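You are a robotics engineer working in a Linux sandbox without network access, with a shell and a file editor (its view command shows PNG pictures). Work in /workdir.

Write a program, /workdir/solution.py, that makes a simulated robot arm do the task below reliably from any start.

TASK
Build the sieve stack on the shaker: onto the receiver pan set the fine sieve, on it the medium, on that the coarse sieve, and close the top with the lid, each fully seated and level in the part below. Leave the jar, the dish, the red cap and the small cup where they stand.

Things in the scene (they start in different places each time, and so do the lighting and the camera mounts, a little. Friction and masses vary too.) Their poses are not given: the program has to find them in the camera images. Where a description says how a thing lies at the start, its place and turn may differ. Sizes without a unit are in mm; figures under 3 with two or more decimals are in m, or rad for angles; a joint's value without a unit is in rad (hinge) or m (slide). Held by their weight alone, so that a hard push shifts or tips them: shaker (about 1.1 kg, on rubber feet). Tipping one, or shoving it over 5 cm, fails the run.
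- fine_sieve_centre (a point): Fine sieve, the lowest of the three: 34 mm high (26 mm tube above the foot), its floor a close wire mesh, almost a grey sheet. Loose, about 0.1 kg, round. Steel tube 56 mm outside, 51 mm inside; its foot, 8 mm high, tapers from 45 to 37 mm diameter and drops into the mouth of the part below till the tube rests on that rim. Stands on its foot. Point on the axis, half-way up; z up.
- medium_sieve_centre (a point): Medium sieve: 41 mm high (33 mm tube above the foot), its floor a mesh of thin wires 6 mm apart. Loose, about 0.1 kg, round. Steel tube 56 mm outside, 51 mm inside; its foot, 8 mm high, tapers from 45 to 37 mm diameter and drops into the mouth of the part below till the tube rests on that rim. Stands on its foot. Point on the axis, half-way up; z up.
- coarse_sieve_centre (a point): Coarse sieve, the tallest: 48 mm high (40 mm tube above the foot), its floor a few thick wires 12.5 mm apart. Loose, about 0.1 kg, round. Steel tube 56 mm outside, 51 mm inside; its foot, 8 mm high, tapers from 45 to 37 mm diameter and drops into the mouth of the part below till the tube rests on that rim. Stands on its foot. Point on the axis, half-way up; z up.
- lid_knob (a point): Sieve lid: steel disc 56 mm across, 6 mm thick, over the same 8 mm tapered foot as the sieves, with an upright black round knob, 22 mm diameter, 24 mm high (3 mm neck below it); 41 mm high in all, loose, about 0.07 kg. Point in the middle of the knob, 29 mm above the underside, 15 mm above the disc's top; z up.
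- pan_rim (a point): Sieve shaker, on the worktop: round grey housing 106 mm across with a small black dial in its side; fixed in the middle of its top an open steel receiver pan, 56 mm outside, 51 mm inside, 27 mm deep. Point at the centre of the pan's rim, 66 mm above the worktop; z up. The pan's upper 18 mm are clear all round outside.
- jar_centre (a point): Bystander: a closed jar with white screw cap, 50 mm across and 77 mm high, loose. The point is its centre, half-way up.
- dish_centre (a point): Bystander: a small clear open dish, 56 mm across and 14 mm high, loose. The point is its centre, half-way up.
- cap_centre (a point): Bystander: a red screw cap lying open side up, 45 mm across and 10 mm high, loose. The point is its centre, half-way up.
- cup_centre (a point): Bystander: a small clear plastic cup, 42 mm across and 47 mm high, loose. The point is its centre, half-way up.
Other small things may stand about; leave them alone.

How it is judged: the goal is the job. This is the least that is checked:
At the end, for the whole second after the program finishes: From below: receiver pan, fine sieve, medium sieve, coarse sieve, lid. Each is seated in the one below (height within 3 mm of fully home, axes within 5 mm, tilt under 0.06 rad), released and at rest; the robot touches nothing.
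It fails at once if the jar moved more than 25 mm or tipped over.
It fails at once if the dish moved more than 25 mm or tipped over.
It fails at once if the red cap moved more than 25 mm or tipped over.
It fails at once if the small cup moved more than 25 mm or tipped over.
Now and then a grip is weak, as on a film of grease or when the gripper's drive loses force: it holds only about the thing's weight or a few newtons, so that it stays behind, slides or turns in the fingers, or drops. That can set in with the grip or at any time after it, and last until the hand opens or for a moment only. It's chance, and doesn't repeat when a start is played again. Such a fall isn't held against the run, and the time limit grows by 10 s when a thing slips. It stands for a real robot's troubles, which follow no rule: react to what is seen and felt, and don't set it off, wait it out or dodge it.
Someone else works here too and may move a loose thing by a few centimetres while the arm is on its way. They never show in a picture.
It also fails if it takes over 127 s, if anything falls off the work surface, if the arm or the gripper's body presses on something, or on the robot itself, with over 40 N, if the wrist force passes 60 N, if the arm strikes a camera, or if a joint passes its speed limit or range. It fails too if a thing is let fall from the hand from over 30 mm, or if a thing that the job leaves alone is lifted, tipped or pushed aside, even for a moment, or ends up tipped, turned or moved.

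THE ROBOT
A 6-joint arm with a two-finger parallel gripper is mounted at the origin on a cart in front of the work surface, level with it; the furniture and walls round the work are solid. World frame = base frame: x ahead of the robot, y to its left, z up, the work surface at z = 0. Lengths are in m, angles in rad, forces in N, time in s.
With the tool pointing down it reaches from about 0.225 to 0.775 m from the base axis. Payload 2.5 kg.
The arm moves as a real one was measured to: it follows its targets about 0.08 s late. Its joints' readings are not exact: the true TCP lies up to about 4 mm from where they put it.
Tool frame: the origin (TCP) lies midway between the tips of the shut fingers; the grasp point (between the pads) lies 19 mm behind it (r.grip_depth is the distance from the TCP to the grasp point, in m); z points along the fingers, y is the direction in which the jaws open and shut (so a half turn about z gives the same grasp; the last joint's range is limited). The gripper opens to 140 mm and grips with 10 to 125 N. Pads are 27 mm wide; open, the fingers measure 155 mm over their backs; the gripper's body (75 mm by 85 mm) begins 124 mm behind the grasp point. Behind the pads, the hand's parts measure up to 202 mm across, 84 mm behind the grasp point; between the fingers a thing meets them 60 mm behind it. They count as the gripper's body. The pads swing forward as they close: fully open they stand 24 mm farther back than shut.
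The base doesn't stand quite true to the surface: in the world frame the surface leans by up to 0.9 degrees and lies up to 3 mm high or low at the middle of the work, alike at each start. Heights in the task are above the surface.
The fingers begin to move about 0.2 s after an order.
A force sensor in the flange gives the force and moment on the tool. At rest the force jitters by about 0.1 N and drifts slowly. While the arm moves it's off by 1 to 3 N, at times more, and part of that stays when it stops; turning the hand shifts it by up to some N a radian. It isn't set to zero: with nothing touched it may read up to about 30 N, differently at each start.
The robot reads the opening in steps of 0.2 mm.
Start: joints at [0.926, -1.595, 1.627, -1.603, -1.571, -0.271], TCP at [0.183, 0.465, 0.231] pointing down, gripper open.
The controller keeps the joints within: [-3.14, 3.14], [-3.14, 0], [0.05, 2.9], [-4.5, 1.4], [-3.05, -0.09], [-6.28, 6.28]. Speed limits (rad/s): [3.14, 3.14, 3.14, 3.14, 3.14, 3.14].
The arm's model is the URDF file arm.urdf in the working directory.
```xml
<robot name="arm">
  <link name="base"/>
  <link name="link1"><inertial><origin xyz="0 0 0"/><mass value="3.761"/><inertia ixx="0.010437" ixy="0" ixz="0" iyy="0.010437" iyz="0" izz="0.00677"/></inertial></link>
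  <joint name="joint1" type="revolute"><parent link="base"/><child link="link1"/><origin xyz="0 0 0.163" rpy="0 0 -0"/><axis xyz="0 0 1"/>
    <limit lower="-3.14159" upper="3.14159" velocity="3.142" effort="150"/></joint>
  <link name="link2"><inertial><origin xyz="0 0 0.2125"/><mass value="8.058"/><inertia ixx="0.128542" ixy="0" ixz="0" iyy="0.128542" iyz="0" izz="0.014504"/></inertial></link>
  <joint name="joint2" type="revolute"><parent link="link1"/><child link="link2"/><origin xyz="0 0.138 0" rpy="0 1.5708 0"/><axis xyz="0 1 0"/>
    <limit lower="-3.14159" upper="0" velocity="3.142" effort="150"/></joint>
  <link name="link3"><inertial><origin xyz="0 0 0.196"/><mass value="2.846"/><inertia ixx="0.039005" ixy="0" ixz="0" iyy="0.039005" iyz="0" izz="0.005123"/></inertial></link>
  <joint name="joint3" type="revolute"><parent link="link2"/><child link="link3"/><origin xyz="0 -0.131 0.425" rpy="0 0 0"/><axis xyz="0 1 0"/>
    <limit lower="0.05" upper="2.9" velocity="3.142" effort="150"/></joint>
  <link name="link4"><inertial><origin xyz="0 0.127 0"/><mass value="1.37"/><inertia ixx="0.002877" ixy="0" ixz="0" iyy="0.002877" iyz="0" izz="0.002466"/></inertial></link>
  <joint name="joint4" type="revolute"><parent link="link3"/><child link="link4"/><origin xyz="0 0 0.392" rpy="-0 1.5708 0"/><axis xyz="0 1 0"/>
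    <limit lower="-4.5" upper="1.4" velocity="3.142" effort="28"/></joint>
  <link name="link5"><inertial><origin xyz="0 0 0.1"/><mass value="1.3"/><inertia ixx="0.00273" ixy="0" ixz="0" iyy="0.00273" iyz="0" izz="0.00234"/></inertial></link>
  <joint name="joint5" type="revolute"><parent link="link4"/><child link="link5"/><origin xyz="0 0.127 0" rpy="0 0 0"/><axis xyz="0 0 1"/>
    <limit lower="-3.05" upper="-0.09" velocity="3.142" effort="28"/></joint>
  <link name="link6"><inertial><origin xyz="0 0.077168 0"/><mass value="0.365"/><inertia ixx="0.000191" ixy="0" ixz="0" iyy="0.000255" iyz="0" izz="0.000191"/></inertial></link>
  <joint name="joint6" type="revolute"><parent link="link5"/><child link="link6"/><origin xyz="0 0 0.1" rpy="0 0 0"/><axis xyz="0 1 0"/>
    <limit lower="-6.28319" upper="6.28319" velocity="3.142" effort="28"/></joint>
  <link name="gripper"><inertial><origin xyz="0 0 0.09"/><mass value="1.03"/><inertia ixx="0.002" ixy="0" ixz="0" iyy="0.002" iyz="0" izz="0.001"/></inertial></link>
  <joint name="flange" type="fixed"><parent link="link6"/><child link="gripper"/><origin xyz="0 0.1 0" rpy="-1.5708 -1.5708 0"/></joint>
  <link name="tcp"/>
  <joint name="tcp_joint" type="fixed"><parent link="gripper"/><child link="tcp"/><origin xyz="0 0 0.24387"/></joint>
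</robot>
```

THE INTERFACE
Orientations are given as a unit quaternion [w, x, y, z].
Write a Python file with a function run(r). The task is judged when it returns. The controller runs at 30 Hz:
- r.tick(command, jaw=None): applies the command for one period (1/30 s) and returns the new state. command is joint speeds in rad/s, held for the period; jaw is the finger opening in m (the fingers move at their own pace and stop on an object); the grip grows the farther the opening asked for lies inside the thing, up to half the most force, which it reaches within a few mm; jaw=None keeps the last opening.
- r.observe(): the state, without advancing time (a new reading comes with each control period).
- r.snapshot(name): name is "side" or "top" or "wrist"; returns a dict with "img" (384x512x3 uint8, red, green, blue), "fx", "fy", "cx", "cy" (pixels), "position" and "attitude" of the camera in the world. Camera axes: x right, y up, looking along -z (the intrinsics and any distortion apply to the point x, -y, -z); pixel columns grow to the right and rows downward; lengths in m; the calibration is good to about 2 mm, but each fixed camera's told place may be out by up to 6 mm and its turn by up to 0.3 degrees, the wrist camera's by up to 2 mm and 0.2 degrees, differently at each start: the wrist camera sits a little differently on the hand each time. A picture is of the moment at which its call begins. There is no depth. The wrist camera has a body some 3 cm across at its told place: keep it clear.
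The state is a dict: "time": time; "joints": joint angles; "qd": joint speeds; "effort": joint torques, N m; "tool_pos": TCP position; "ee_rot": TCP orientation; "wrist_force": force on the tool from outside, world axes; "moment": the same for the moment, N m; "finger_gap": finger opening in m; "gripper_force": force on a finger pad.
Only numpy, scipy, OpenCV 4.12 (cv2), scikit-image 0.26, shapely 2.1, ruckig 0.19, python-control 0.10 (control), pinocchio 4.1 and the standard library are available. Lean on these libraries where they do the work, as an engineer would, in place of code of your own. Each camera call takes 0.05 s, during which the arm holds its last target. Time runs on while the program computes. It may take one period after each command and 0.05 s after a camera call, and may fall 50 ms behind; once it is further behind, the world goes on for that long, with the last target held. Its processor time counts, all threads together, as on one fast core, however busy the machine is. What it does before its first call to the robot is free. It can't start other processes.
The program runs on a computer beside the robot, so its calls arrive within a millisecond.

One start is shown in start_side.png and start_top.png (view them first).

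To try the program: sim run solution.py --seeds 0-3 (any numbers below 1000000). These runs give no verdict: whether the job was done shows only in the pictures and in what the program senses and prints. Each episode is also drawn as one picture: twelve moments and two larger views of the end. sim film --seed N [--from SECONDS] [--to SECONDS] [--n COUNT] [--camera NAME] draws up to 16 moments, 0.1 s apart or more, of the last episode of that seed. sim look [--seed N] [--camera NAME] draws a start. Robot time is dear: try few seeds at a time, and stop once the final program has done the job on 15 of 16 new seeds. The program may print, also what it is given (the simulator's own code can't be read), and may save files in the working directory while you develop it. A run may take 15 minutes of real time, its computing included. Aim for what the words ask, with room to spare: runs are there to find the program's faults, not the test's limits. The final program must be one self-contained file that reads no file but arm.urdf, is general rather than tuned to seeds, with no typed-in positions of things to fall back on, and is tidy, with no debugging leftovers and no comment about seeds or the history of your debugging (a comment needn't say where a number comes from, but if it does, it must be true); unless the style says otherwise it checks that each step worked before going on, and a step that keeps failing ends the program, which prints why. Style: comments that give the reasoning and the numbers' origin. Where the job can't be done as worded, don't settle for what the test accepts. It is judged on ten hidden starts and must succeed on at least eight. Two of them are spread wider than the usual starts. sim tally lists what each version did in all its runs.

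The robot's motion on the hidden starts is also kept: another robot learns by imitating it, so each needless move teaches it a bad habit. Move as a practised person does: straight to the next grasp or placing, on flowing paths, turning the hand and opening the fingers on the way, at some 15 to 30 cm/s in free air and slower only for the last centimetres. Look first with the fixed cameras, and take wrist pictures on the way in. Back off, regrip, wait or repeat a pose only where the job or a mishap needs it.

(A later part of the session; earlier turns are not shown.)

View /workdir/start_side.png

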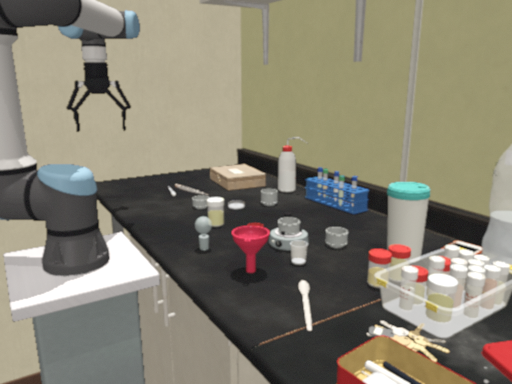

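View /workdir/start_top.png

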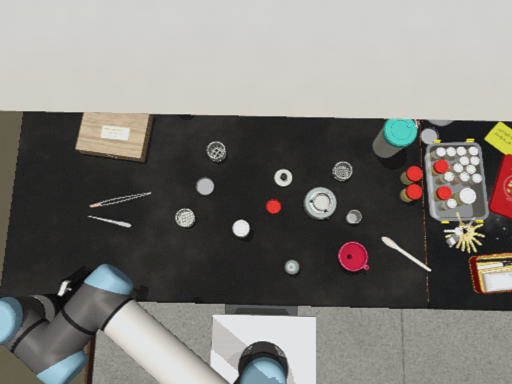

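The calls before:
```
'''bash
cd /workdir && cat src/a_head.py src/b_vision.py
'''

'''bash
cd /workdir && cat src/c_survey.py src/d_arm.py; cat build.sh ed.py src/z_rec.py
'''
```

```text
"""Build the sieve stack on the shaker: pan, fine, medium, coarse, lid.

The fixed cameras give a map of the bench, good to about a centimetre. The
wrist camera, fitting circles of known size, refines each place on the way in.
The carried part and the rim it goes onto are measured by that same camera with
the hand turned the same way, so its mounting error cancels. The last
millimetres of a placing are felt with the force sensor. A part that slips is
searched for, stood up if it lies on its side, and picked again.

Lengths are in m. Sizes of things and of the hand are from the task's
description unless a comment says otherwise.
"""
from collections import deque, namedtuple
from dataclasses import dataclass

import cv2
import numpy as np
import pinocchio as pin
import ruckig
from scipy import ndimage
from scipy.optimize import least_squares, linear_sum_assignment
from scipy.spatial.distance import cdist
from scipy.spatial.transform import Rotation

cv2.setNumThreads(1)  # every thread's time counts against the control period

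UP = np.array([0.0, 0.0, 1.0])
TUBE_R, KNOB_R, PAN_RIM = 0.028, 0.011, 0.066
FOOT, FOOT_R, SOLE_R = 0.008, 0.0225, 0.0185  # the foot's height, and its radius at the top and below
DISH_TOP, JAR_TOP = 0.014, 0.077
JAW_ROOM = 0.013  # beside a part: enough for the errors, slim among neighbours
HOUSING_TOP = 0.030  # the shaker's round top face, triangulated from wrist pictures

# Round edges: the radius as measured in wrist pictures (the rims show a rolled
# lip), and +1 if the picture gets brighter outwards across the edge, else -1.
RIM_EDGES = ((0.0251, 1), (0.0286, -1))
DISC_EDGES = ((0.0278, -1),)
HOUSING_EDGES = ((0.0487, -1),)


def worktop(point):
    """Height of the work surface under a point. Its lean is alike at each start;
    this plane was fitted to 31 wrist-camera sightings of the parts."""
    return -0.0036 + 0.003 * (point[0] - 0.5) - 0.0106 * point[1]


@dataclass(eq=False)
class Part:
    """A loose part. Its face is what the camera measures: the rim, or the lid's disc."""
    name: str
    height: float
    face: float    # height of the face above the underside
    width: float   # where it is gripped
    tips: float    # TCP above the underside when gripped
    pitch: float   # wire spacing; 0 for the close mesh, None for the lid
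    look: tuple    # see make_parts
    pos: np.ndarray = None  # centre of the face, when known
    handled: bool = False   # if so, it is identified but may stand tilted or on something
    troubles: int = 0

    @property
    def is_lid(self):
        return self.pitch is None

    @property
    def edges(self):
        return DISC_EDGES if self.is_lid else RIM_EDGES

    @property
    def depth_noise(self):
        """How far a picture may misjudge the face's distance: a disc has only one edge to go by."""
        return 0.007 if self.is_lid else 0.005

    @property
    def opening(self):
        return self.width + 2 * JAW_ROOM

    @property
    def waist(self):
        """Height of the middle of the 56 mm wide band: the tube, or the disc."""
        return (FOOT + self.face) / 2

    @property
    def droop(self):
        """Lying on its side, the lid rests on disc and knob, its axis pointing this far down."""
        return np.arctan2(TUBE_R - KNOB_R, self.height - self.face) if self.is_lid else 0.0

    def waist_when_tilted(self, tilt):
        """Height of the waist when the part stands on the edge of its foot."""
        return self.waist * np.cos(tilt) + SOLE_R * np.sin(tilt)


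def make_parts():
    """In stacking order. The finger tips stay 4 to 7 mm above the rim or disc below them.

    The look is what is typical in a hundred top pictures: the brightness of the
    middle against the edge, the depth of small dark holes, the floor's brightness.
    """
    return [Part("fine sieve", 0.034, 0.034, 0.056, 0.012, 0.0, (0.98, 0.15, 0.89)),
            Part("medium sieve", 0.041, 0.041, 0.056, 0.013, 0.006, (0.85, 0.19, 0.75)),
            Part("coarse sieve", 0.048, 0.048, 0.056, 0.014, 0.0125, (0.73, 0.48, 0.68)),
            Part("lid", 0.041, 0.014, 0.022, 0.021, None, (0.30, 0.09, 0.59))]


class Mishap(Exception):
    """This try at a part went wrong; the part is to be found and tried again."""


class Failure(Exception):
    """A step that can't be made to work; the text says why."""


# ------------------------------------------------------------------ geometry

def distance(a, b):
    """Distance seen from above."""
    return np.hypot(a[0] - b[0], a[1] - b[1])


def level(angle):
    """The level unit vector with this heading."""
    return np.array([np.cos(angle), np.sin(angle), 0.0])


def bearing(point):
    return np.arctan2(point[1], point[0])


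def unit_circle(n):
    a = np.linspace(0, 2 * np.pi, n, endpoint=False)
    return np.c_[np.cos(a), np.sin(a), np.zeros(n)]


def radii(half, cell):
    """Distance from the centre of each cell of a square grid."""
    return np.hypot(*np.mgrid[-half:half + 1, -half:half + 1]) * cell


def peaks(score, floor, apart):
    """Cells of the local maxima above floor, best first."""
    score = (score - floor).astype(np.float32)
    found = []
    while score.max() > 0:
        row, col = np.unravel_index(score.argmax(), score.shape)
        found.append(np.array([row, col]))
        cv2.circle(score, (int(col), int(row)), apart, 0, -1)
    return found


class View:
    """One picture with its pinhole geometry."""

    def __init__(self, shot):
        self.rgb = shot["img"]
        self.grey = cv2.cvtColor(self.rgb, cv2.COLOR_RGB2GRAY).astype(np.float32)
        self.eye = np.asarray(shot["position"], float)
        axes = Rotation.from_quat(shot["attitude"], scalar_first=True).as_matrix()
        k = np.array([[shot["fx"], 0, shot["cx"]], [0, shot["fy"], shot["cy"]], [0, 0, 1]])
        self.matrix = k @ (axes * [1, -1, -1]).T

    def project(self, points):
        h = (points - self.eye) @ self.matrix.T
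        return h[..., :2] / h[..., 2:]

    def sample(self, image, points):
        """A float image at a 2-D array of world points; NaN outside the frame."""
        uv = self.project(points).astype(np.float32)
        return cv2.remap(image, uv, None, cv2.INTER_LINEAR, borderValue=np.nan)

    def plan(self, image, centre, half, cell):
        """The image laid onto the level plane through centre (rows x, columns y)."""
        corner = centre - [half * cell, half * cell, 0] - self.eye
        h = self.matrix @ np.c_[[0, cell, 0], [cell, 0, 0], corner]
        return cv2.warpPerspective(image, h, (2 * half + 1,) * 2,
                                   flags=cv2.WARP_INVERSE_MAP | cv2.INTER_LINEAR)

    def at_height(self, points, z):
        """The points slid along their lines of sight to height z."""
        rays = points - self.eye
        return self.eye + rays * (z - self.eye[2]) / rays[..., 2:]

    def hide(self, points):
        """Leave the outline of these points out of all later measurements."""
        mask = np.zeros(self.grey.shape, np.uint8)
        cv2.fillConvexPoly(mask, cv2.convexHull(self.project(points).round().astype(np.int32)), 1)
        self.grey[mask > 0] = np.nan


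# -------------------------------------------------------------- wrist camera

# Centre and axis of fitted circles. Support is the share of their length along
# which an edge was really seen: about 0.7 for a rim, 0.3 if glare washes it out.
Fit = namedtuple("Fit", "centre axis support")


def propose(view, edges, guess, reach):
    """Places at the guess's height, within reach of it, where the edges match."""
    cell = 0.001
    size = round(edges[-1][0] / cell) + 4
    half = round(reach / cell) + size
    flat = cv2.GaussianBlur(view.plan(view.grey, guess, half, cell), (0, 0), 0.7)
    grad = np.nan_to_num(np.gradient(flat))
    grad /= np.hypot(*grad) + 10  # count an edge's length, not its contrast
    r = radii(size, cell)
    outward = np.mgrid[-size:size + 1, -size:size + 1] * cell / np.maximum(r, cell)
    ring = sum(sign * np.exp(-0.5 * ((r - radius) / 0.0007) ** 2) for radius, sign in edges)
    ring /= np.abs(ring).sum()
    score = sum(cv2.filter2D(g, -1, ring * o) for g, o in zip(grad, outward))
    score[radii(half, cell) > reach] = 0
    found = peaks(score, 0.45 * score.max() + 0.02, 8)[:2 if reach < 0.02 else 3 if reach < 0.1 else 8]
    return [guess + np.r_[(p - half) * cell, 0] for p in found]


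def edge_points(view, centre, axis, radius, sign, spokes, band):
    """The strongest edge within band of the circle along each spoke, and which spokes have one."""
    step = 0.0002
    out = spokes - np.outer(spokes @ axis / axis[2], UP)
    out /= np.linalg.norm(out, axis=1, keepdims=True)
    steps = np.arange(-band - 5 * step, band + 5 * step, step)
    profile = view.sample(view.grey, centre + out[:, None] * (radius[:, None] + steps)[..., None])
    change = sign[:, None] * ndimage.gaussian_filter1d(profile, 2.0, order=1, mode="nearest")[:, 4:-4]
    best = np.nan_to_num(change).argmax(axis=1)
    # 2 grey levels a step is well above the noise; hidden spokes give NaN and drop out.
    seen = (change.max(axis=1) > 2.0) & (best > 0) & (best < change.shape[1] - 1)
    a, b, c = (change[seen, best[seen] + k] for k in (-1, 0, 1))
    offset = steps[4 + best[seen]] + step * (a - c) / (2 * (a - 2 * b + c) - 1e-9)
    return centre + out[seen] * (radius[seen] + offset)[:, None], seen


def fit_edges(view, edges, guess, may_tilt=False):
    """Fit the edges' circles in space, starting within about 2 mm of the guess.

    The known radii give the distance from the camera to a millimetre or two.
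    The unknowns are in mm: the shift, and the tilt as a rise over 30 mm.
    """
    radius, sign = np.repeat(edges, 72, axis=0).T
    spokes = np.tile(unit_circle(72), (len(edges), 1))

    def unpack(x):
        normal = np.r_[x[3:] / 30, 1] if may_tilt else UP
        return guess + x[:3] / 1000, normal / np.linalg.norm(normal)

    def misfit(x, rays, radius):
        centre, normal = unpack(x)
        hub = centre - view.eye
        hits = rays * (hub @ normal / (rays @ normal))[:, None]
        off = 1000 * (np.linalg.norm(hits - hub, axis=1) - radius)
        return np.r_[off, 0.03 * x[2:]]  # a slight pull to the guess steadies short arcs

    x = np.zeros(5 if may_tilt else 3)
    for band in (0.0025, 0.0025, 0.0013) if may_tilt else (0.0025, 0.0013):
        points, seen = edge_points(view, *unpack(x), radius, sign, spokes, band)
        if seen.sum() < 12:
            return Fit(guess, UP, 0.0)
        result = least_squares(misfit, x, args=(points - view.eye, radius[seen]), loss="cauchy",
                               f_scale=0.3, xtol=1e-3, ftol=1e-3, max_nfev=12)
        x = result.x
    return Fit(*unpack(x), np.sum(np.abs(result.fun[:seen.sum()]) < 0.5) / len(radius))


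def sightings(view, edges, guess, reach, support, may_tilt=False):
    """Fits with more than this support within reach of the guess, best first. A fit is
    level unless a tilt clearly explains more (level rims come out at up to 0.08 rad)."""
    fits = []
    for start in propose(view, edges, guess, reach):
        fit = fit_edges(view, edges, start)
        if may_tilt:
            turned = fit_edges(view, edges, fit.centre, may_tilt=True)
            if turned.axis[2] < np.cos(0.1) and turned.support > max(fit.support + 0.05, 0.35):
                fit = turned
        fits.append(fit)
    return sorted((f for f in fits if f.support > support), key=lambda f: -f.support)


def mesh_pitch(view, floor):
    """Wire spacing of the sieve floor centred at this point; 0 for a close mesh.

    A square mesh gives two spectral peaks at right angles. The logarithm makes
    their strength the same in light and in shadow. In wrist pictures the right
    mesh scored 0.08 or more and the close mesh under 0.01.
    """
    half, cell = 36, 0.0005
    window = np.cos(0.5 * np.pi * np.minimum(radii(half, 1 / half), 1))
    patch = np.log(np.nan_to_num(view.plan(view.grey, floor, half, cell)) + 20)
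    patch = (patch - np.average(patch, weights=window)) * window / window.sum()
    spectrum = np.abs(np.fft.fft2(patch, (256, 256)))
    for pitch, least in ((0.0125, 0.06), (0.006, 0.035)):  # thick wires also excite the 6 mm peaks
        ring = unit_circle(120)[:60, :2].T * 256 * cell / pitch
        around = ndimage.map_coordinates(spectrum, ring, order=1, mode="grid-wrap")
        if np.minimum(around[:30], around[30:]).max() > least:
            return pitch
    return 0.0


def knob_shade(view, disc):
    """How bright the lid's knob would be on this disc, as a share of the disc's
    brightness: 0.2 as a rule, up to 0.8 when it glares, and 1 for a plain disc."""
    rings = np.array([0.008, 0.0095, 0.011])[:, None, None] * unit_circle(24)
    knob = np.nan_to_num(view.sample(view.grey, disc + 0.024 * UP + rings))
    plate = np.nan_to_num(view.sample(view.grey, disc + 0.024 * unit_circle(24)[None]))
    return np.percentile(knob, 20) / (np.median(plate) + 1)


def fit_housing(view, guess, reach):
    """Centre of the shaker's top face, at the guess's height, or None.

    Its outline against the worktop is that of two circles, the top face and the
    slightly wider base. Half of it shows past a part held right above it.
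    """
    circles = ((HOUSING_EDGES[0][0], 0.0), (0.0507, -0.027))  # matched to wrist pictures
    out, steps = unit_circle(120), np.arange(0.040, 0.066, 0.0002)

    def misfit(x, points):
        hubs = [guess + x / 1000 + rise * UP for _, rise in circles]
        off = [np.linalg.norm(view.at_height(points, hub[2]) - hub, axis=1) - radius
               for hub, (radius, _) in zip(hubs, circles)]
        return np.r_[1000 * np.minimum(*off), 0.15 * x[2]]

    best, most = None, 30  # a quarter of the spokes must agree
    for start in propose(view, HOUSING_EDGES, guess, reach):
        profile = view.sample(view.grey, start + out[:, None] * steps[:, None])
        dark = np.percentile(np.nan_to_num(profile[:, -1], nan=255), 40)
        end = np.argmin(profile > 1.5 * dark + 15, axis=1)
        seen = (end > 0) & np.isfinite(profile[np.arange(len(end)), end])
        if seen.sum() <= most:
            continue
        points = (start + out * steps[end, None])[seen]
        x = 1000 * (start - guess)
        for scale in (1.5, 0.4):
            x = least_squares(misfit, x, args=(points,), loss="cauchy", f_scale=scale,
                              xtol=1e-3, ftol=1e-3, max_nfev=10).x
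        agree = np.sum(np.abs(misfit(x, points)) < 0.8)
        if agree > most and abs(x[2]) < 15:
            best, most = view.at_height(guess + x / 1000, guess[2]), agree
    return best


def draw_lying(view, part, centre, heading, half, cell):
    """How the part looks in the plan view when it lies with its waist at centre."""
    axis = np.cos(part.droop) * level(heading) - np.sin(part.droop) * UP
    across = level(heading + np.pi / 2)
    ring = unit_circle(32)[:, :2] @ [across, np.cross(axis, across)]
    # Solids: two (radius, height) ends and a shade, on the scale of match_lying.
    solids = [((SOLE_R, 0), (FOOT_R, FOOT), 1.0), ((TUBE_R, FOOT), (TUBE_R, part.face), 1.0)]
    if part.is_lid:
        solids.append(((KNOB_R, part.face + 0.003), (KNOB_R, part.height), -0.6))
    image = np.zeros((2 * half + 1,) * 2, np.float32)
    for *ends, shade in solids if (view.eye - centre) @ axis > 0 else solids[::-1]:
        points = np.vstack([centre + (h - part.waist) * axis + r * ring for r, h in ends])
        cells = (view.at_height(points, centre[2]) - centre)[:, 1::-1] / cell + half
        cv2.fillConvexPoly(image, cv2.convexHull((16 * cells).astype(np.int32)), shade, shift=4)
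    return cv2.GaussianBlur(image, (0, 0), 0.7)


def match_lying(view, part, near, reach, taken):
    """Waist and heading (foot to top) of the part lying on its side, or None.
    taken(points) tells where something else is known to stand."""
    cell, size = 0.0015, 26
    dark = np.median(view.grey[:150])  # the upper part of the frame is mostly worktop
    shade = np.clip(np.log((view.grey + 10) / (dark + 10)) / 0.7, -0.6, 1.0)
    shade[np.ptp(view.rgb, axis=2) > 0.3 * view.rgb.max(axis=2) + 20] = 0  # coloured: not steel
    height = worktop(near) + TUBE_R * np.cos(part.droop) + 0.003 * np.sin(part.droop)

    def scan(centre, reach, headings):
        half = round(reach / cell)
        flat = view.plan(shade, centre, half + size, cell)
        cells = np.argwhere(flat > 0)
        others = taken(centre + np.c_[cells - half - size, np.zeros(len(cells))] * cell)
        flat[tuple(cells[others].T)] = 0
        scores = np.array([cv2.matchTemplate(flat, draw_lying(view, part, centre, h, size, cell),
                                             cv2.TM_CCOEFF_NORMED) for h in headings])
        return [(scores[:, row, col].max(), centre + np.r_[row - half, col - half, 0] * cell,
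                 headings[scores[:, row, col].argmax()])
                for row, col in peaks(scores.max(axis=0), 0.45, 20)]

    # Perspective changes the outline, so each rough match is redrawn where it is.
    rough = scan(np.r_[near[:2], height], reach, np.radians(np.arange(0, 360, 30)))
    fine = [m for _, spot, _ in rough[:4] for m in scan(spot, 0.012, np.radians(np.arange(0, 360, 5)))[:1]]
    score, *pose = max(fine, key=lambda m: m[0], default=(0.0,))
    print("   lying", [(round(float(m[0]), 2), m[1].round(3), round(np.degrees(m[2]))) for m in fine])
    return pose if score > 0.82 else None  # true matches in wrist pictures scored 0.88 or more
```

```text
# ------------------------------------------------------------- fixed cameras

class Survey:
    """The top picture as a plan of the arm's reach, with the things that stand in it."""
    CELL, HALF = 0.002, 260
    CENTRE = np.array([0.5, 0.0, 0.03])  # mid-reach, at about the parts' height

    def __init__(self, top, arm_balls):
        self.top = top
        self.rgb = top.plan(top.rgb, self.CENTRE, self.HALF, self.CELL)
        value = self.rgb.max(axis=2)
        grey = value - self.rgb.min(axis=2) < 0.25 * value
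        # An opening wider than the shaker leaves the dark worktop with its
        # uneven lighting, and large bright things such as the shelf above it.
        ground = cv2.morphologyEx(cv2.blur(value, (3, 3)), cv2.MORPH_OPEN, np.ones((61, 61), np.uint8))
        hidden = cv2.dilate(((ground > 115) & grey).astype(np.uint8), np.ones((5, 5), np.uint8))
        self.shelf = hidden > 0
        for *centre, radius in arm_balls:
            self.paint(hidden, np.array(centre), radius, 1)
        self.hidden = hidden > 0
        self.things = ((cv2.subtract(value, ground) > 35) | (ground > 115)) & ~self.hidden
        self.steel = self.things & grey
        spots = self.point(np.moveaxis(np.indices(value.shape), 0, -1))
        reach = np.hypot(spots[..., 0], spots[..., 1])
        self.workspace = (spots[..., 0] > 0.2) & (abs(spots[..., 1]) < 0.48) & (reach > 0.25) & (reach < 0.79)

    def point(self, cells):
        xy = (np.asarray(cells) - self.HALF) * self.CELL
        return self.CENTRE + np.concatenate([xy, np.zeros_like(xy[..., :1])], axis=-1)

    def cell(self, points):
        """Row and column at which the camera sees these points."""
        offsets = self.top.at_height(points, self.CENTRE[2]) - self.CENTRE
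        return (offsets[..., :2] / self.CELL).round().astype(int) + self.HALF

    def on(self, mask, points):
        return mask[tuple(np.clip(self.cell(points), 0, 2 * self.HALF).T)] > 0

    def paint(self, mask, centre, radius, value):
        row, col = self.cell(centre)
        scale = (self.top.eye[2] - self.CENTRE[2]) / (self.top.eye[2] - centre[2])
        cv2.circle(mask, (int(col), int(row)), round(radius * scale / self.CELL), value, -1)

    def without(self, known):
        """Mask of the things other than the known ones, given as (centre, radius)."""
        mask = self.things.astype(np.uint8)
        for centre, radius in known:
            self.paint(mask, centre, radius, 0)
        return mask

    def cover(self, mask, inner, outer):
        """Share of the visible part of a ring round each cell that the mask covers."""
        r = radii(round(outer / self.CELL), self.CELL)
        ring = ((r >= inner) & (r <= outer)).astype(np.float32)
        filled, visible = (cv2.filter2D(m.astype(np.float32), -1, ring / ring.sum())
                           for m in (mask, ~self.hidden))
        return filled / np.maximum(visible, 0.35)

    def discs(self, radius, floor):
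        """Cells and scores of grey discs of this radius on the dark worktop, best first."""
        score = (self.cover(self.steel, radius - 0.008, radius)
                 - 0.5 * self.cover(self.things, radius + 0.006, radius + 0.012))
        score = cv2.GaussianBlur(score, (0, 0), 1.0) * self.workspace
        return [(p, score[tuple(p)]) for p in peaks(score, floor, round(1.8 * radius / self.CELL))]

    def shaker(self):
        """The middle of the housing, or None."""
        found = self.discs(HOUSING_EDGES[0][0], 0.7)
        return self.top.at_height(self.point(found[0][0]), HOUSING_TOP / 2) if found else None

    def identify(self, parts, shaker):
        """Pairs of a part and the place where it seems to be. At 3 mm a pixel the
        meshes blur, so this is a first guess; the wrist camera has the last word."""
        grey = self.rgb.mean(axis=2, dtype=np.float32)
        detail = np.abs(grey - cv2.GaussianBlur(grey, (0, 0), 1.5))
        holes = cv2.morphologyEx(grey, cv2.MORPH_BLACKHAT, cv2.getStructuringElement(cv2.MORPH_ELLIPSE, (7, 7)))
        offsets = np.mgrid[-14:15, -14:15] * self.CELL
        r, found = np.hypot(*offsets), []
        for (row, col), roundness in self.discs(TUBE_R, 0.72):
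            spot, box = self.point((row, col)), np.s_[row - 14:row + 15, col - 14:col + 15]
            shown = ~self.hidden[box]
            parallax = 0.017 * (self.top.eye - spot)[:2] / self.top.eye[2]  # of a floor below the outline
            floor = shown & (np.hypot(*(offsets - parallax[:, None, None])) < 0.014)
            middle, outer = shown & (r < 0.017), shown & (abs(r - 0.022) < 0.003)
            if distance(spot, shaker) < 0.06 or floor.sum() < 25:
                continue
            white = np.percentile(grey[box][shown & (r < 0.025)], 90)
            texture = np.median(detail[box][middle]) / white
            if texture > 0.008:  # the dish and the jar's cap are plainer
                look = (np.percentile(grey[box][middle], 20) / np.median(grey[box][outer]),
                        np.percentile(holes[box][floor], 90) / white, grey[box][floor].mean() / white)
                found.append((roundness + 5 * min(texture, 0.04), spot, look))
        found = sorted(found, key=lambda f: -f[0])[:len(parts)]
        unlike = cdist([p.look for p in parts], np.reshape([f[2] for f in found], (-1, 3)),
                       "sqeuclidean", w=(0.3, 2, 1))
        return [(parts[i], found[j][1]) for i, j in zip(*linear_sum_assignment(unlike))]

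    def height_of(self, edge, side, solid):
        """A height that the thing with this outline doesn't exceed.

        It reaches as high as the side camera sees something other than worktop
        along the top camera's lines of sight to it. Things behind it make it seem
        taller, so the sizes of the red cap, the jar and the dish limit that.
        """
        middle, levels = edge.mean(axis=0), np.arange(0.02, 0.21, 0.01)
        rays = np.array([self.top.at_height(0.5 * (edge + middle), z) for z in levels])
        empty = np.nan_to_num(side.sample(solid, rays), nan=1).mean(axis=1) < 0.1
        height = levels[np.argmax(empty) if empty.any() else -1]
        width, length = sorted(cv2.minAreaRect(edge[:, :2].astype(np.float32))[1])
        red, green, _ = self.rgb[tuple(self.cell(middle))].astype(int)
        if length < 0.056 and red > 2 * green:
            return 0.012
        if 0.048 < width < 0.066:
            return min(height, JAR_TOP + 0.005)
        return min(height, 2.2 * width)  # the slimmest thing seen on the bench is about 2:1

    def columns(self, mask, side):
        """Obstacles: points (x, y, height) round the tops of the things in the mask."""
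        solid = cv2.dilate((side.rgb.max(axis=2) > 80).astype(np.float32), np.ones((3, 3), np.uint8))
        points = [np.zeros((0, 3))]
        for outline in cv2.findContours(mask, cv2.RETR_EXTERNAL, cv2.CHAIN_APPROX_NONE)[0]:
            edge = self.point(outline[::3, 0, ::-1])
            if cv2.contourArea(outline) < 25 or edge[:, 0].max() < 0.2:  # a speck; the cart
                continue
            height = self.height_of(edge, side, solid)
            # An upright thing's outline is its top smeared towards the camera. Take
            # the smear off, and set the top at the height that the smear implies.
            middle = edge.mean(axis=0)
            away = level(bearing(middle - self.top.eye))
            lean = max(distance(middle, self.top.eye) / self.top.eye[2], 0.01)
            smear = np.clip(np.ptp(edge @ away) - np.ptp(edge @ np.cross(UP, away)), 0, lean * height)
            inner = edge + smear * away
            crown = np.vstack([edge[self.on(mask, edge - smear * away)], inner[self.on(mask, inner)]])
            levels = [smear / lean]
            if self.on(self.workspace, middle):  # a wide top, as on a funnel, shows no smear
                levels.append(height)
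            points += [self.top.at_height(crown, z) + (height - z) * UP for z in levels]
        points = np.vstack(points)
        return points[np.unique((points / 0.005).round(), axis=0, return_index=True)[1]]

    def newcomers(self, known, earlier):
        """Middles of part-sized grey things that are neither known nor in the earlier mask."""
        mask = self.without(known) & self.steel & self.workspace
        mask[cv2.dilate(earlier, np.ones((5, 5), np.uint8)) > 0] = 0
        _, _, stats, middles = cv2.connectedComponentsWithStats(
            cv2.morphologyEx(mask, cv2.MORPH_OPEN, np.ones((4, 4), np.uint8)))
        area = stats[:, cv2.CC_STAT_AREA] * self.CELL ** 2
        return list(self.point(middles[(area > 3e-4) & (area < 5e-3), ::-1]))

    def blind_spots(self):
        """Points, a wrist picture's width apart, where the shelf hides the workspace."""
        depth = cv2.distanceTransform((self.shelf & self.workspace).astype(np.uint8), cv2.DIST_L2, 3)
        spots = [self.point(p) for p in peaks(depth * self.CELL, 0.012, round(0.2 / self.CELL))]
        return sorted(spots, key=lambda p: abs(p[1]))


# -------------------------------------------------------------------- motion

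PERIOD = 1 / 30
# Crossing and lifting overlap, which gives about 0.3 m/s. At the feeling speed
# the arm's lag presses a part in by a millimetre, which takes about 10 N.
CROSS_SPEED, LIFT_SPEED, NEAR_SPEED, FEEL_SPEED = 0.25, 0.17, 0.11, 0.014
TAIL = 6  # periods before a stroke's end at which the next one begins
MARGIN = 0.015  # room kept in passing; the map is good to about 0.01


def attitude(pose):
    """A pose is (x, y, z, yaw, pitch). Yaw is the heading of the camera's side of
    the hand; pitch leans the hand to that side, 0 pointing straight down."""
    return Rotation.from_euler("ZY", pose[..., 3:]).as_matrix() * [1, -1, -1]


def stroke(change, speed=CROSS_SPEED):
    """Jerk-limited straight move from rest to rest: the displacement at each period."""
    change = np.r_[change, np.zeros(5 - len(change))]
    length = max(np.linalg.norm(change[:3]),
                 0.18 * abs(change[3]),   # the hand turns at up to 1.4 rad/s
                 0.35 * abs(change[4]))   # leaning swings the wrist, 0.35 behind the TCP
    if length < 1e-5:
        return change[None]
    ask, path = ruckig.InputParameter(1), ruckig.Trajectory(1)
    ask.target_position, ask.max_velocity = [length], [speed]
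    ask.max_acceleration, ask.max_jerk = [0.9], [6.0]
    ruckig.Ruckig(1).calculate(ask, path)
    times = np.minimum(np.arange(1, int(path.duration / PERIOD) + 2) * PERIOD, path.duration)
    return np.outer([path.at_time(t)[0][0] / length for t in times], change)


def delayed(path, start, n):
    """The stroke's displacement over n periods if it begins at period start."""
    return np.vstack([0 * path[:1], path])[np.clip(np.arange(n) - start + 1, 0, len(path))]


class Arm:
    """Plays a plan of poses. Strokes are added on top of what is still to be
    played, so corners round off and corrections merge into the motion."""

    def __init__(self, r):
        self.model = pin.buildModelFromUrdf("arm.urdf")
        self.data = self.model.createData()
        self.tcp = self.model.getFrameId("tcp")
        self.r, self.state, self.jaw = r, r.observe(), None
        self.q = np.array(self.state["joints"])
        self.pose = np.r_[self.tip, bearing(self.turn[:, 0]), 0]
        self.plan = np.zeros((0, 5))
        self.forces = deque([self.state["wrist_force"][2]], maxlen=8)

    @property
    def goal(self):
        return (self.plan[-1] if len(self.plan) else self.pose).copy()

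    @property
    def tip(self):
        return np.array(self.state["tool_pos"])

    @property
    def turn(self):
        return Rotation.from_quat(self.state["ee_rot"], scalar_first=True).as_matrix()

    @property
    def gap(self):
        return self.state["finger_gap"]

    def solve(self, q, pose):
        """Joint angles for the pose by Newton steps from nearby ones, and the error left."""
        q, want = q.copy(), attitude(pose)
        for _ in range(4):
            jac = pin.computeFrameJacobian(self.model, self.data, q, self.tcp, pin.LOCAL_WORLD_ALIGNED)
            pin.framesForwardKinematics(self.model, self.data, q)
            at = self.data.oMf[self.tcp]
            error = np.r_[pose[:3] - at.translation, pin.log3(want @ at.rotation.T)]
            q += jac.T @ np.linalg.solve(jac @ jac.T + 1e-4 * np.eye(6), error)
        return q, np.linalg.norm(error)

    def balls(self, q):
        """Spheres (x, y, z, radius) that cover the arm from the shoulder to the finger tips."""
        pin.framesForwardKinematics(self.model, self.data, q)
        chain = [self.data.oMi[i].translation for i in range(2, 7)] + [self.data.oMf[self.tcp].translation]
        chain.insert(1, self.data.oMi[2].act(0.425 * UP))  # the upper arm's far end, from the URDF
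        centres = np.vstack([np.linspace(a, b, 8) for a, b in zip(chain, chain[1:])])
        return np.c_[centres, np.full(len(centres), 0.075)]

    def can_reach(self, pose, points):
        """Whether the arm gets to a leaning pose well inside its joint ranges, with
        the wrist clear of its own base and of the obstacles."""
        q = self.q
        for between in np.linspace(self.pose, pose, 16):
            q, error = self.solve(q, between)
            wrist = self.data.oMi[5].translation
            if error > 1e-3 or distance(wrist, (0, 0)) < 0.25 or not (
                    0.4 < q[2] < 2.6 and -4.2 < q[3] < 1.1 and -2.75 < q[4] < -0.4):
                return False
        links = self.balls(q)[:-8]  # the hand has a finer model of its own
        return room(links[None], points)[0] > 0

    def add(self, path, start=0):
        start = max(start, 0)
        n = max(len(self.plan), start + len(path))
        self.plan = np.vstack([self.plan, np.tile(self.goal, (n - len(self.plan), 1))]) + delayed(path, start, n)

    def step(self):
        if len(self.plan):
            self.pose, self.plan = self.plan[0], self.plan[1:]
        q, error = self.solve(self.q, self.pose)
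        if error > 0.002 or q[2] < 0.15:  # a straight elbow would set the arm flailing
            raise Failure(f"{self.pose[:3].round(3)} is out of reach")
        speeds = (q - self.q) / PERIOD
        speeds /= max(1.0, np.abs(speeds).max() / 2.5)  # the limit is 3.14 rad/s
        self.q = self.q + speeds * PERIOD
        self.state = self.r.tick(speeds, self.jaw)
        self.forces.append(self.state["wrist_force"][2])

    def play(self, leave=0, stop=lambda: False):
        """Play until only `leave` periods of the plan remain. True if stop() ended it."""
        while len(self.plan) > leave:
            self.step()
            if stop():
                return True
        return False

    def wait(self, seconds, stop=lambda: False):
        """Go on for at most this long. True if stop() ended it."""
        for _ in range(round(seconds / PERIOD)):
            self.step()
            if stop():
                return True
        return False

    def stop_short(self):
        """Drop the plan and take the target back to where the lagging arm is."""
        self.plan = np.r_[self.tip, self.pose[3:]][None]

    def brake(self):
        """Fade the planned motion out over a third of a second."""
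        steps = np.diff(np.vstack([self.pose, self.plan[:10]]), axis=0)
        fade = np.cos(np.arange(1, len(steps) + 1) * np.pi / 22) ** 2
        self.plan = self.pose + np.cumsum(steps * fade[:, None], axis=0)

    def pushed_up(self, newtons):
        """A test for an upward force beyond the present reading (the sensor has no zero)."""
        zero = np.mean(self.forces)
        return lambda: self.forces[-1] - zero > newtons

    def look(self, camera="wrist"):
        self.state = self.r.observe()  # the picture is of this moment
        return View(self.r.snapshot(camera))


# ------------------------------------------------------------ keeping clear

def hand_balls(opening, load=None):
    """Spheres (x, y, z, radius) in the tool frame: pads, finger links, body, camera
    and a load whose underside is this far beyond the TCP."""
    y = opening / 2
    finger = [(x, y + 0.004, z, 0.007) for x in (-0.008, 0.008) for z in (-0.007, -0.035)]
    finger += [(0, y + 0.016, -0.068, 0.022), (0, y + 0.014, -0.103, 0.024)]
    rest = [(0, 0, -0.165, 0.048), (0, 0, -0.225, 0.048), (0.066, -0.009, -0.224, 0.025)]
    if load is not None:
        rest.append((0, 0, load - 0.022, 0.031))
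    return np.vstack([finger, np.multiply(finger, [1, -1, 1, 1]), rest])


def posed(balls, poses):
    """The hand's spheres in the world, for each pose."""
    centres = poses[:, None, :3] + np.einsum("nij,kj->nki", attitude(poses), balls[:, :3])
    return np.dstack([centres, np.tile(balls[:, 3], (len(poses), 1))])


def spacing(spheres, points):
    """Level distances (pose, sphere, column) to the nearby columns, and those columns' heights."""
    flat = spheres[..., :2].reshape(-1, 2)
    near = points[((points[:, :2] > flat.min(axis=0) - 0.08) & (points[:, :2] < flat.max(axis=0) + 0.08)).all(axis=1)]
    return cdist(flat, near[:, :2]).reshape(*spheres.shape[:2], len(near)), near[:, 2]


def room(spheres, points):
    """For each pose, the least room between its spheres and the columns."""
    apart, tops = spacing(spheres, points)
    above = np.maximum(spheres[..., 2, None] - tops, 0)
    return (np.sqrt(apart ** 2 + above ** 2) - spheres[..., 3, None]).min(axis=(1, 2), initial=1.0)


def safe_height(poses, balls, points):
    """For each pose, the lowest TCP height at which the hand keeps the margin."""
    spheres = posed(balls, poses)
    apart, tops = spacing(spheres, points)
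    pose, ball, column = np.nonzero(apart < balls[:, 3, None] + MARGIN)
    over = np.sqrt((balls[ball, 3] + MARGIN) ** 2 - apart[pose, ball, column] ** 2)
    need = np.zeros(len(poses))
    np.maximum.at(need, pose, tops[column] + over + poses[pose, 2] - spheres[pose, ball, 2])
    return need


def best_yaw(spot, opening, points, wish):
    """The yaw nearest the wished one that leaves the hand room at this spot.
    The camera's side stays within 2 rad of facing away from the base."""
    yaws = wish + np.radians(np.arange(-180, 181, 7.5))
    yaws = yaws[np.abs(yaws - bearing(spot)) < 2.0]
    poses = np.c_[np.tile(spot, (len(yaws), 1)), yaws, 0 * yaws]
    free = np.minimum(room(posed(hand_balls(opening), poses), points), 0.025)  # more is of no use
    return yaws[np.argmax(free - 0.005 * np.abs(yaws - wish))]


def plan_arch(arm, goal, balls, points, floor=0.0):
    """Add one arch from the arm's goal to this one: rise, cross and sink overlap as
    far as the obstacles allow. The crossing stays above the height floor."""
    start = arm.goal
    cross = stroke((goal - start) * [1, 1, 0, 1, 1])
    need = np.maximum(safe_height(start + cross, balls, points), floor)
    for end in (0, cross[-1]):  # straight above either end the hand has its place among the things
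        need[np.abs(cross - end).max(axis=1) < 0.002] = 0
    # Cresting a little above the goal rounds the corner into the final descent.
    rounding = np.clip(0.3 * (distance(start, goal) - 0.05), 0, 0.02)
    crest = max(need.max() + 0.002, start[2], goal[2] + rounding)
    rise, sink = (stroke(dz * UP, LIFT_SPEED) for dz in (crest - start[2], goal[2] - crest))
    n = len(rise) + len(cross) + len(sink) + 4
    height = start[2] + delayed(rise, 0, n)[:, 2]
    t_cross = next(t for t in range(n) if (height[t:t + len(cross)] >= need).all())
    during = slice(t_cross, t_cross + len(cross))
    t_sink = next(t for t in range(max(during.stop - len(sink) + 3, 0), n)
                  if ((height + delayed(sink, t, n)[:, 2])[during] >= need).all())
    now = max(len(arm.plan) - TAIL, 0)
    for path, t in ((rise, 0), (cross, t_cross), (sink, t_sink)):
        if np.abs(path[-1]).max() > 1e-5:
            arm.add(path, now + t)


cat src/[a-e]_*.py > solution.py; cat solution.py src/z_rec.py > dev.py
def sub(f,pairs):
    s=open(f).read()
    for a,b in pairs:
        if isinstance(a,tuple):
            i=s.index(a[0]);j=s.index(a[1],i);s=s[:i]+b+s[j:]
        else:
            assert a in s,a; s=s.replace(a,b)
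    open(f,'w').write(s)


_run = run
INJECT=lambda s,jaw:jaw
def run(r):
    import pickle, hashlib, traceback
    class Rec:
        grip_depth = r.grip_depth
        def __init__(s): s.log=[]; s.shots=[]
        def observe(s): return r.observe()
        def tick(s,c,jaw=None):
            jaw=INJECT(s,jaw)
            st=r.tick(c,jaw); s.log.append((np.array(c),jaw,st)); return st
        def snapshot(s,n):
            st=r.observe(); w=r.snapshot(n); s.shots.append((n,st,w))
            if len(s.shots)==1: s.h=hashlib.md5(w['position'].tobytes()).hexdigest()[:8]
            return w
    R=Rec(); import builtins
    try: _run(R)
    except BaseException: print(traceback.format_exc())
    h=hashlib.md5(R.shots[0][2]['position'].tobytes()).hexdigest()[:8]; print('ID',h)
    pickle.dump((R.log,R.shots),open('data/tmp_%s.pkl'%h,'wb'))
```

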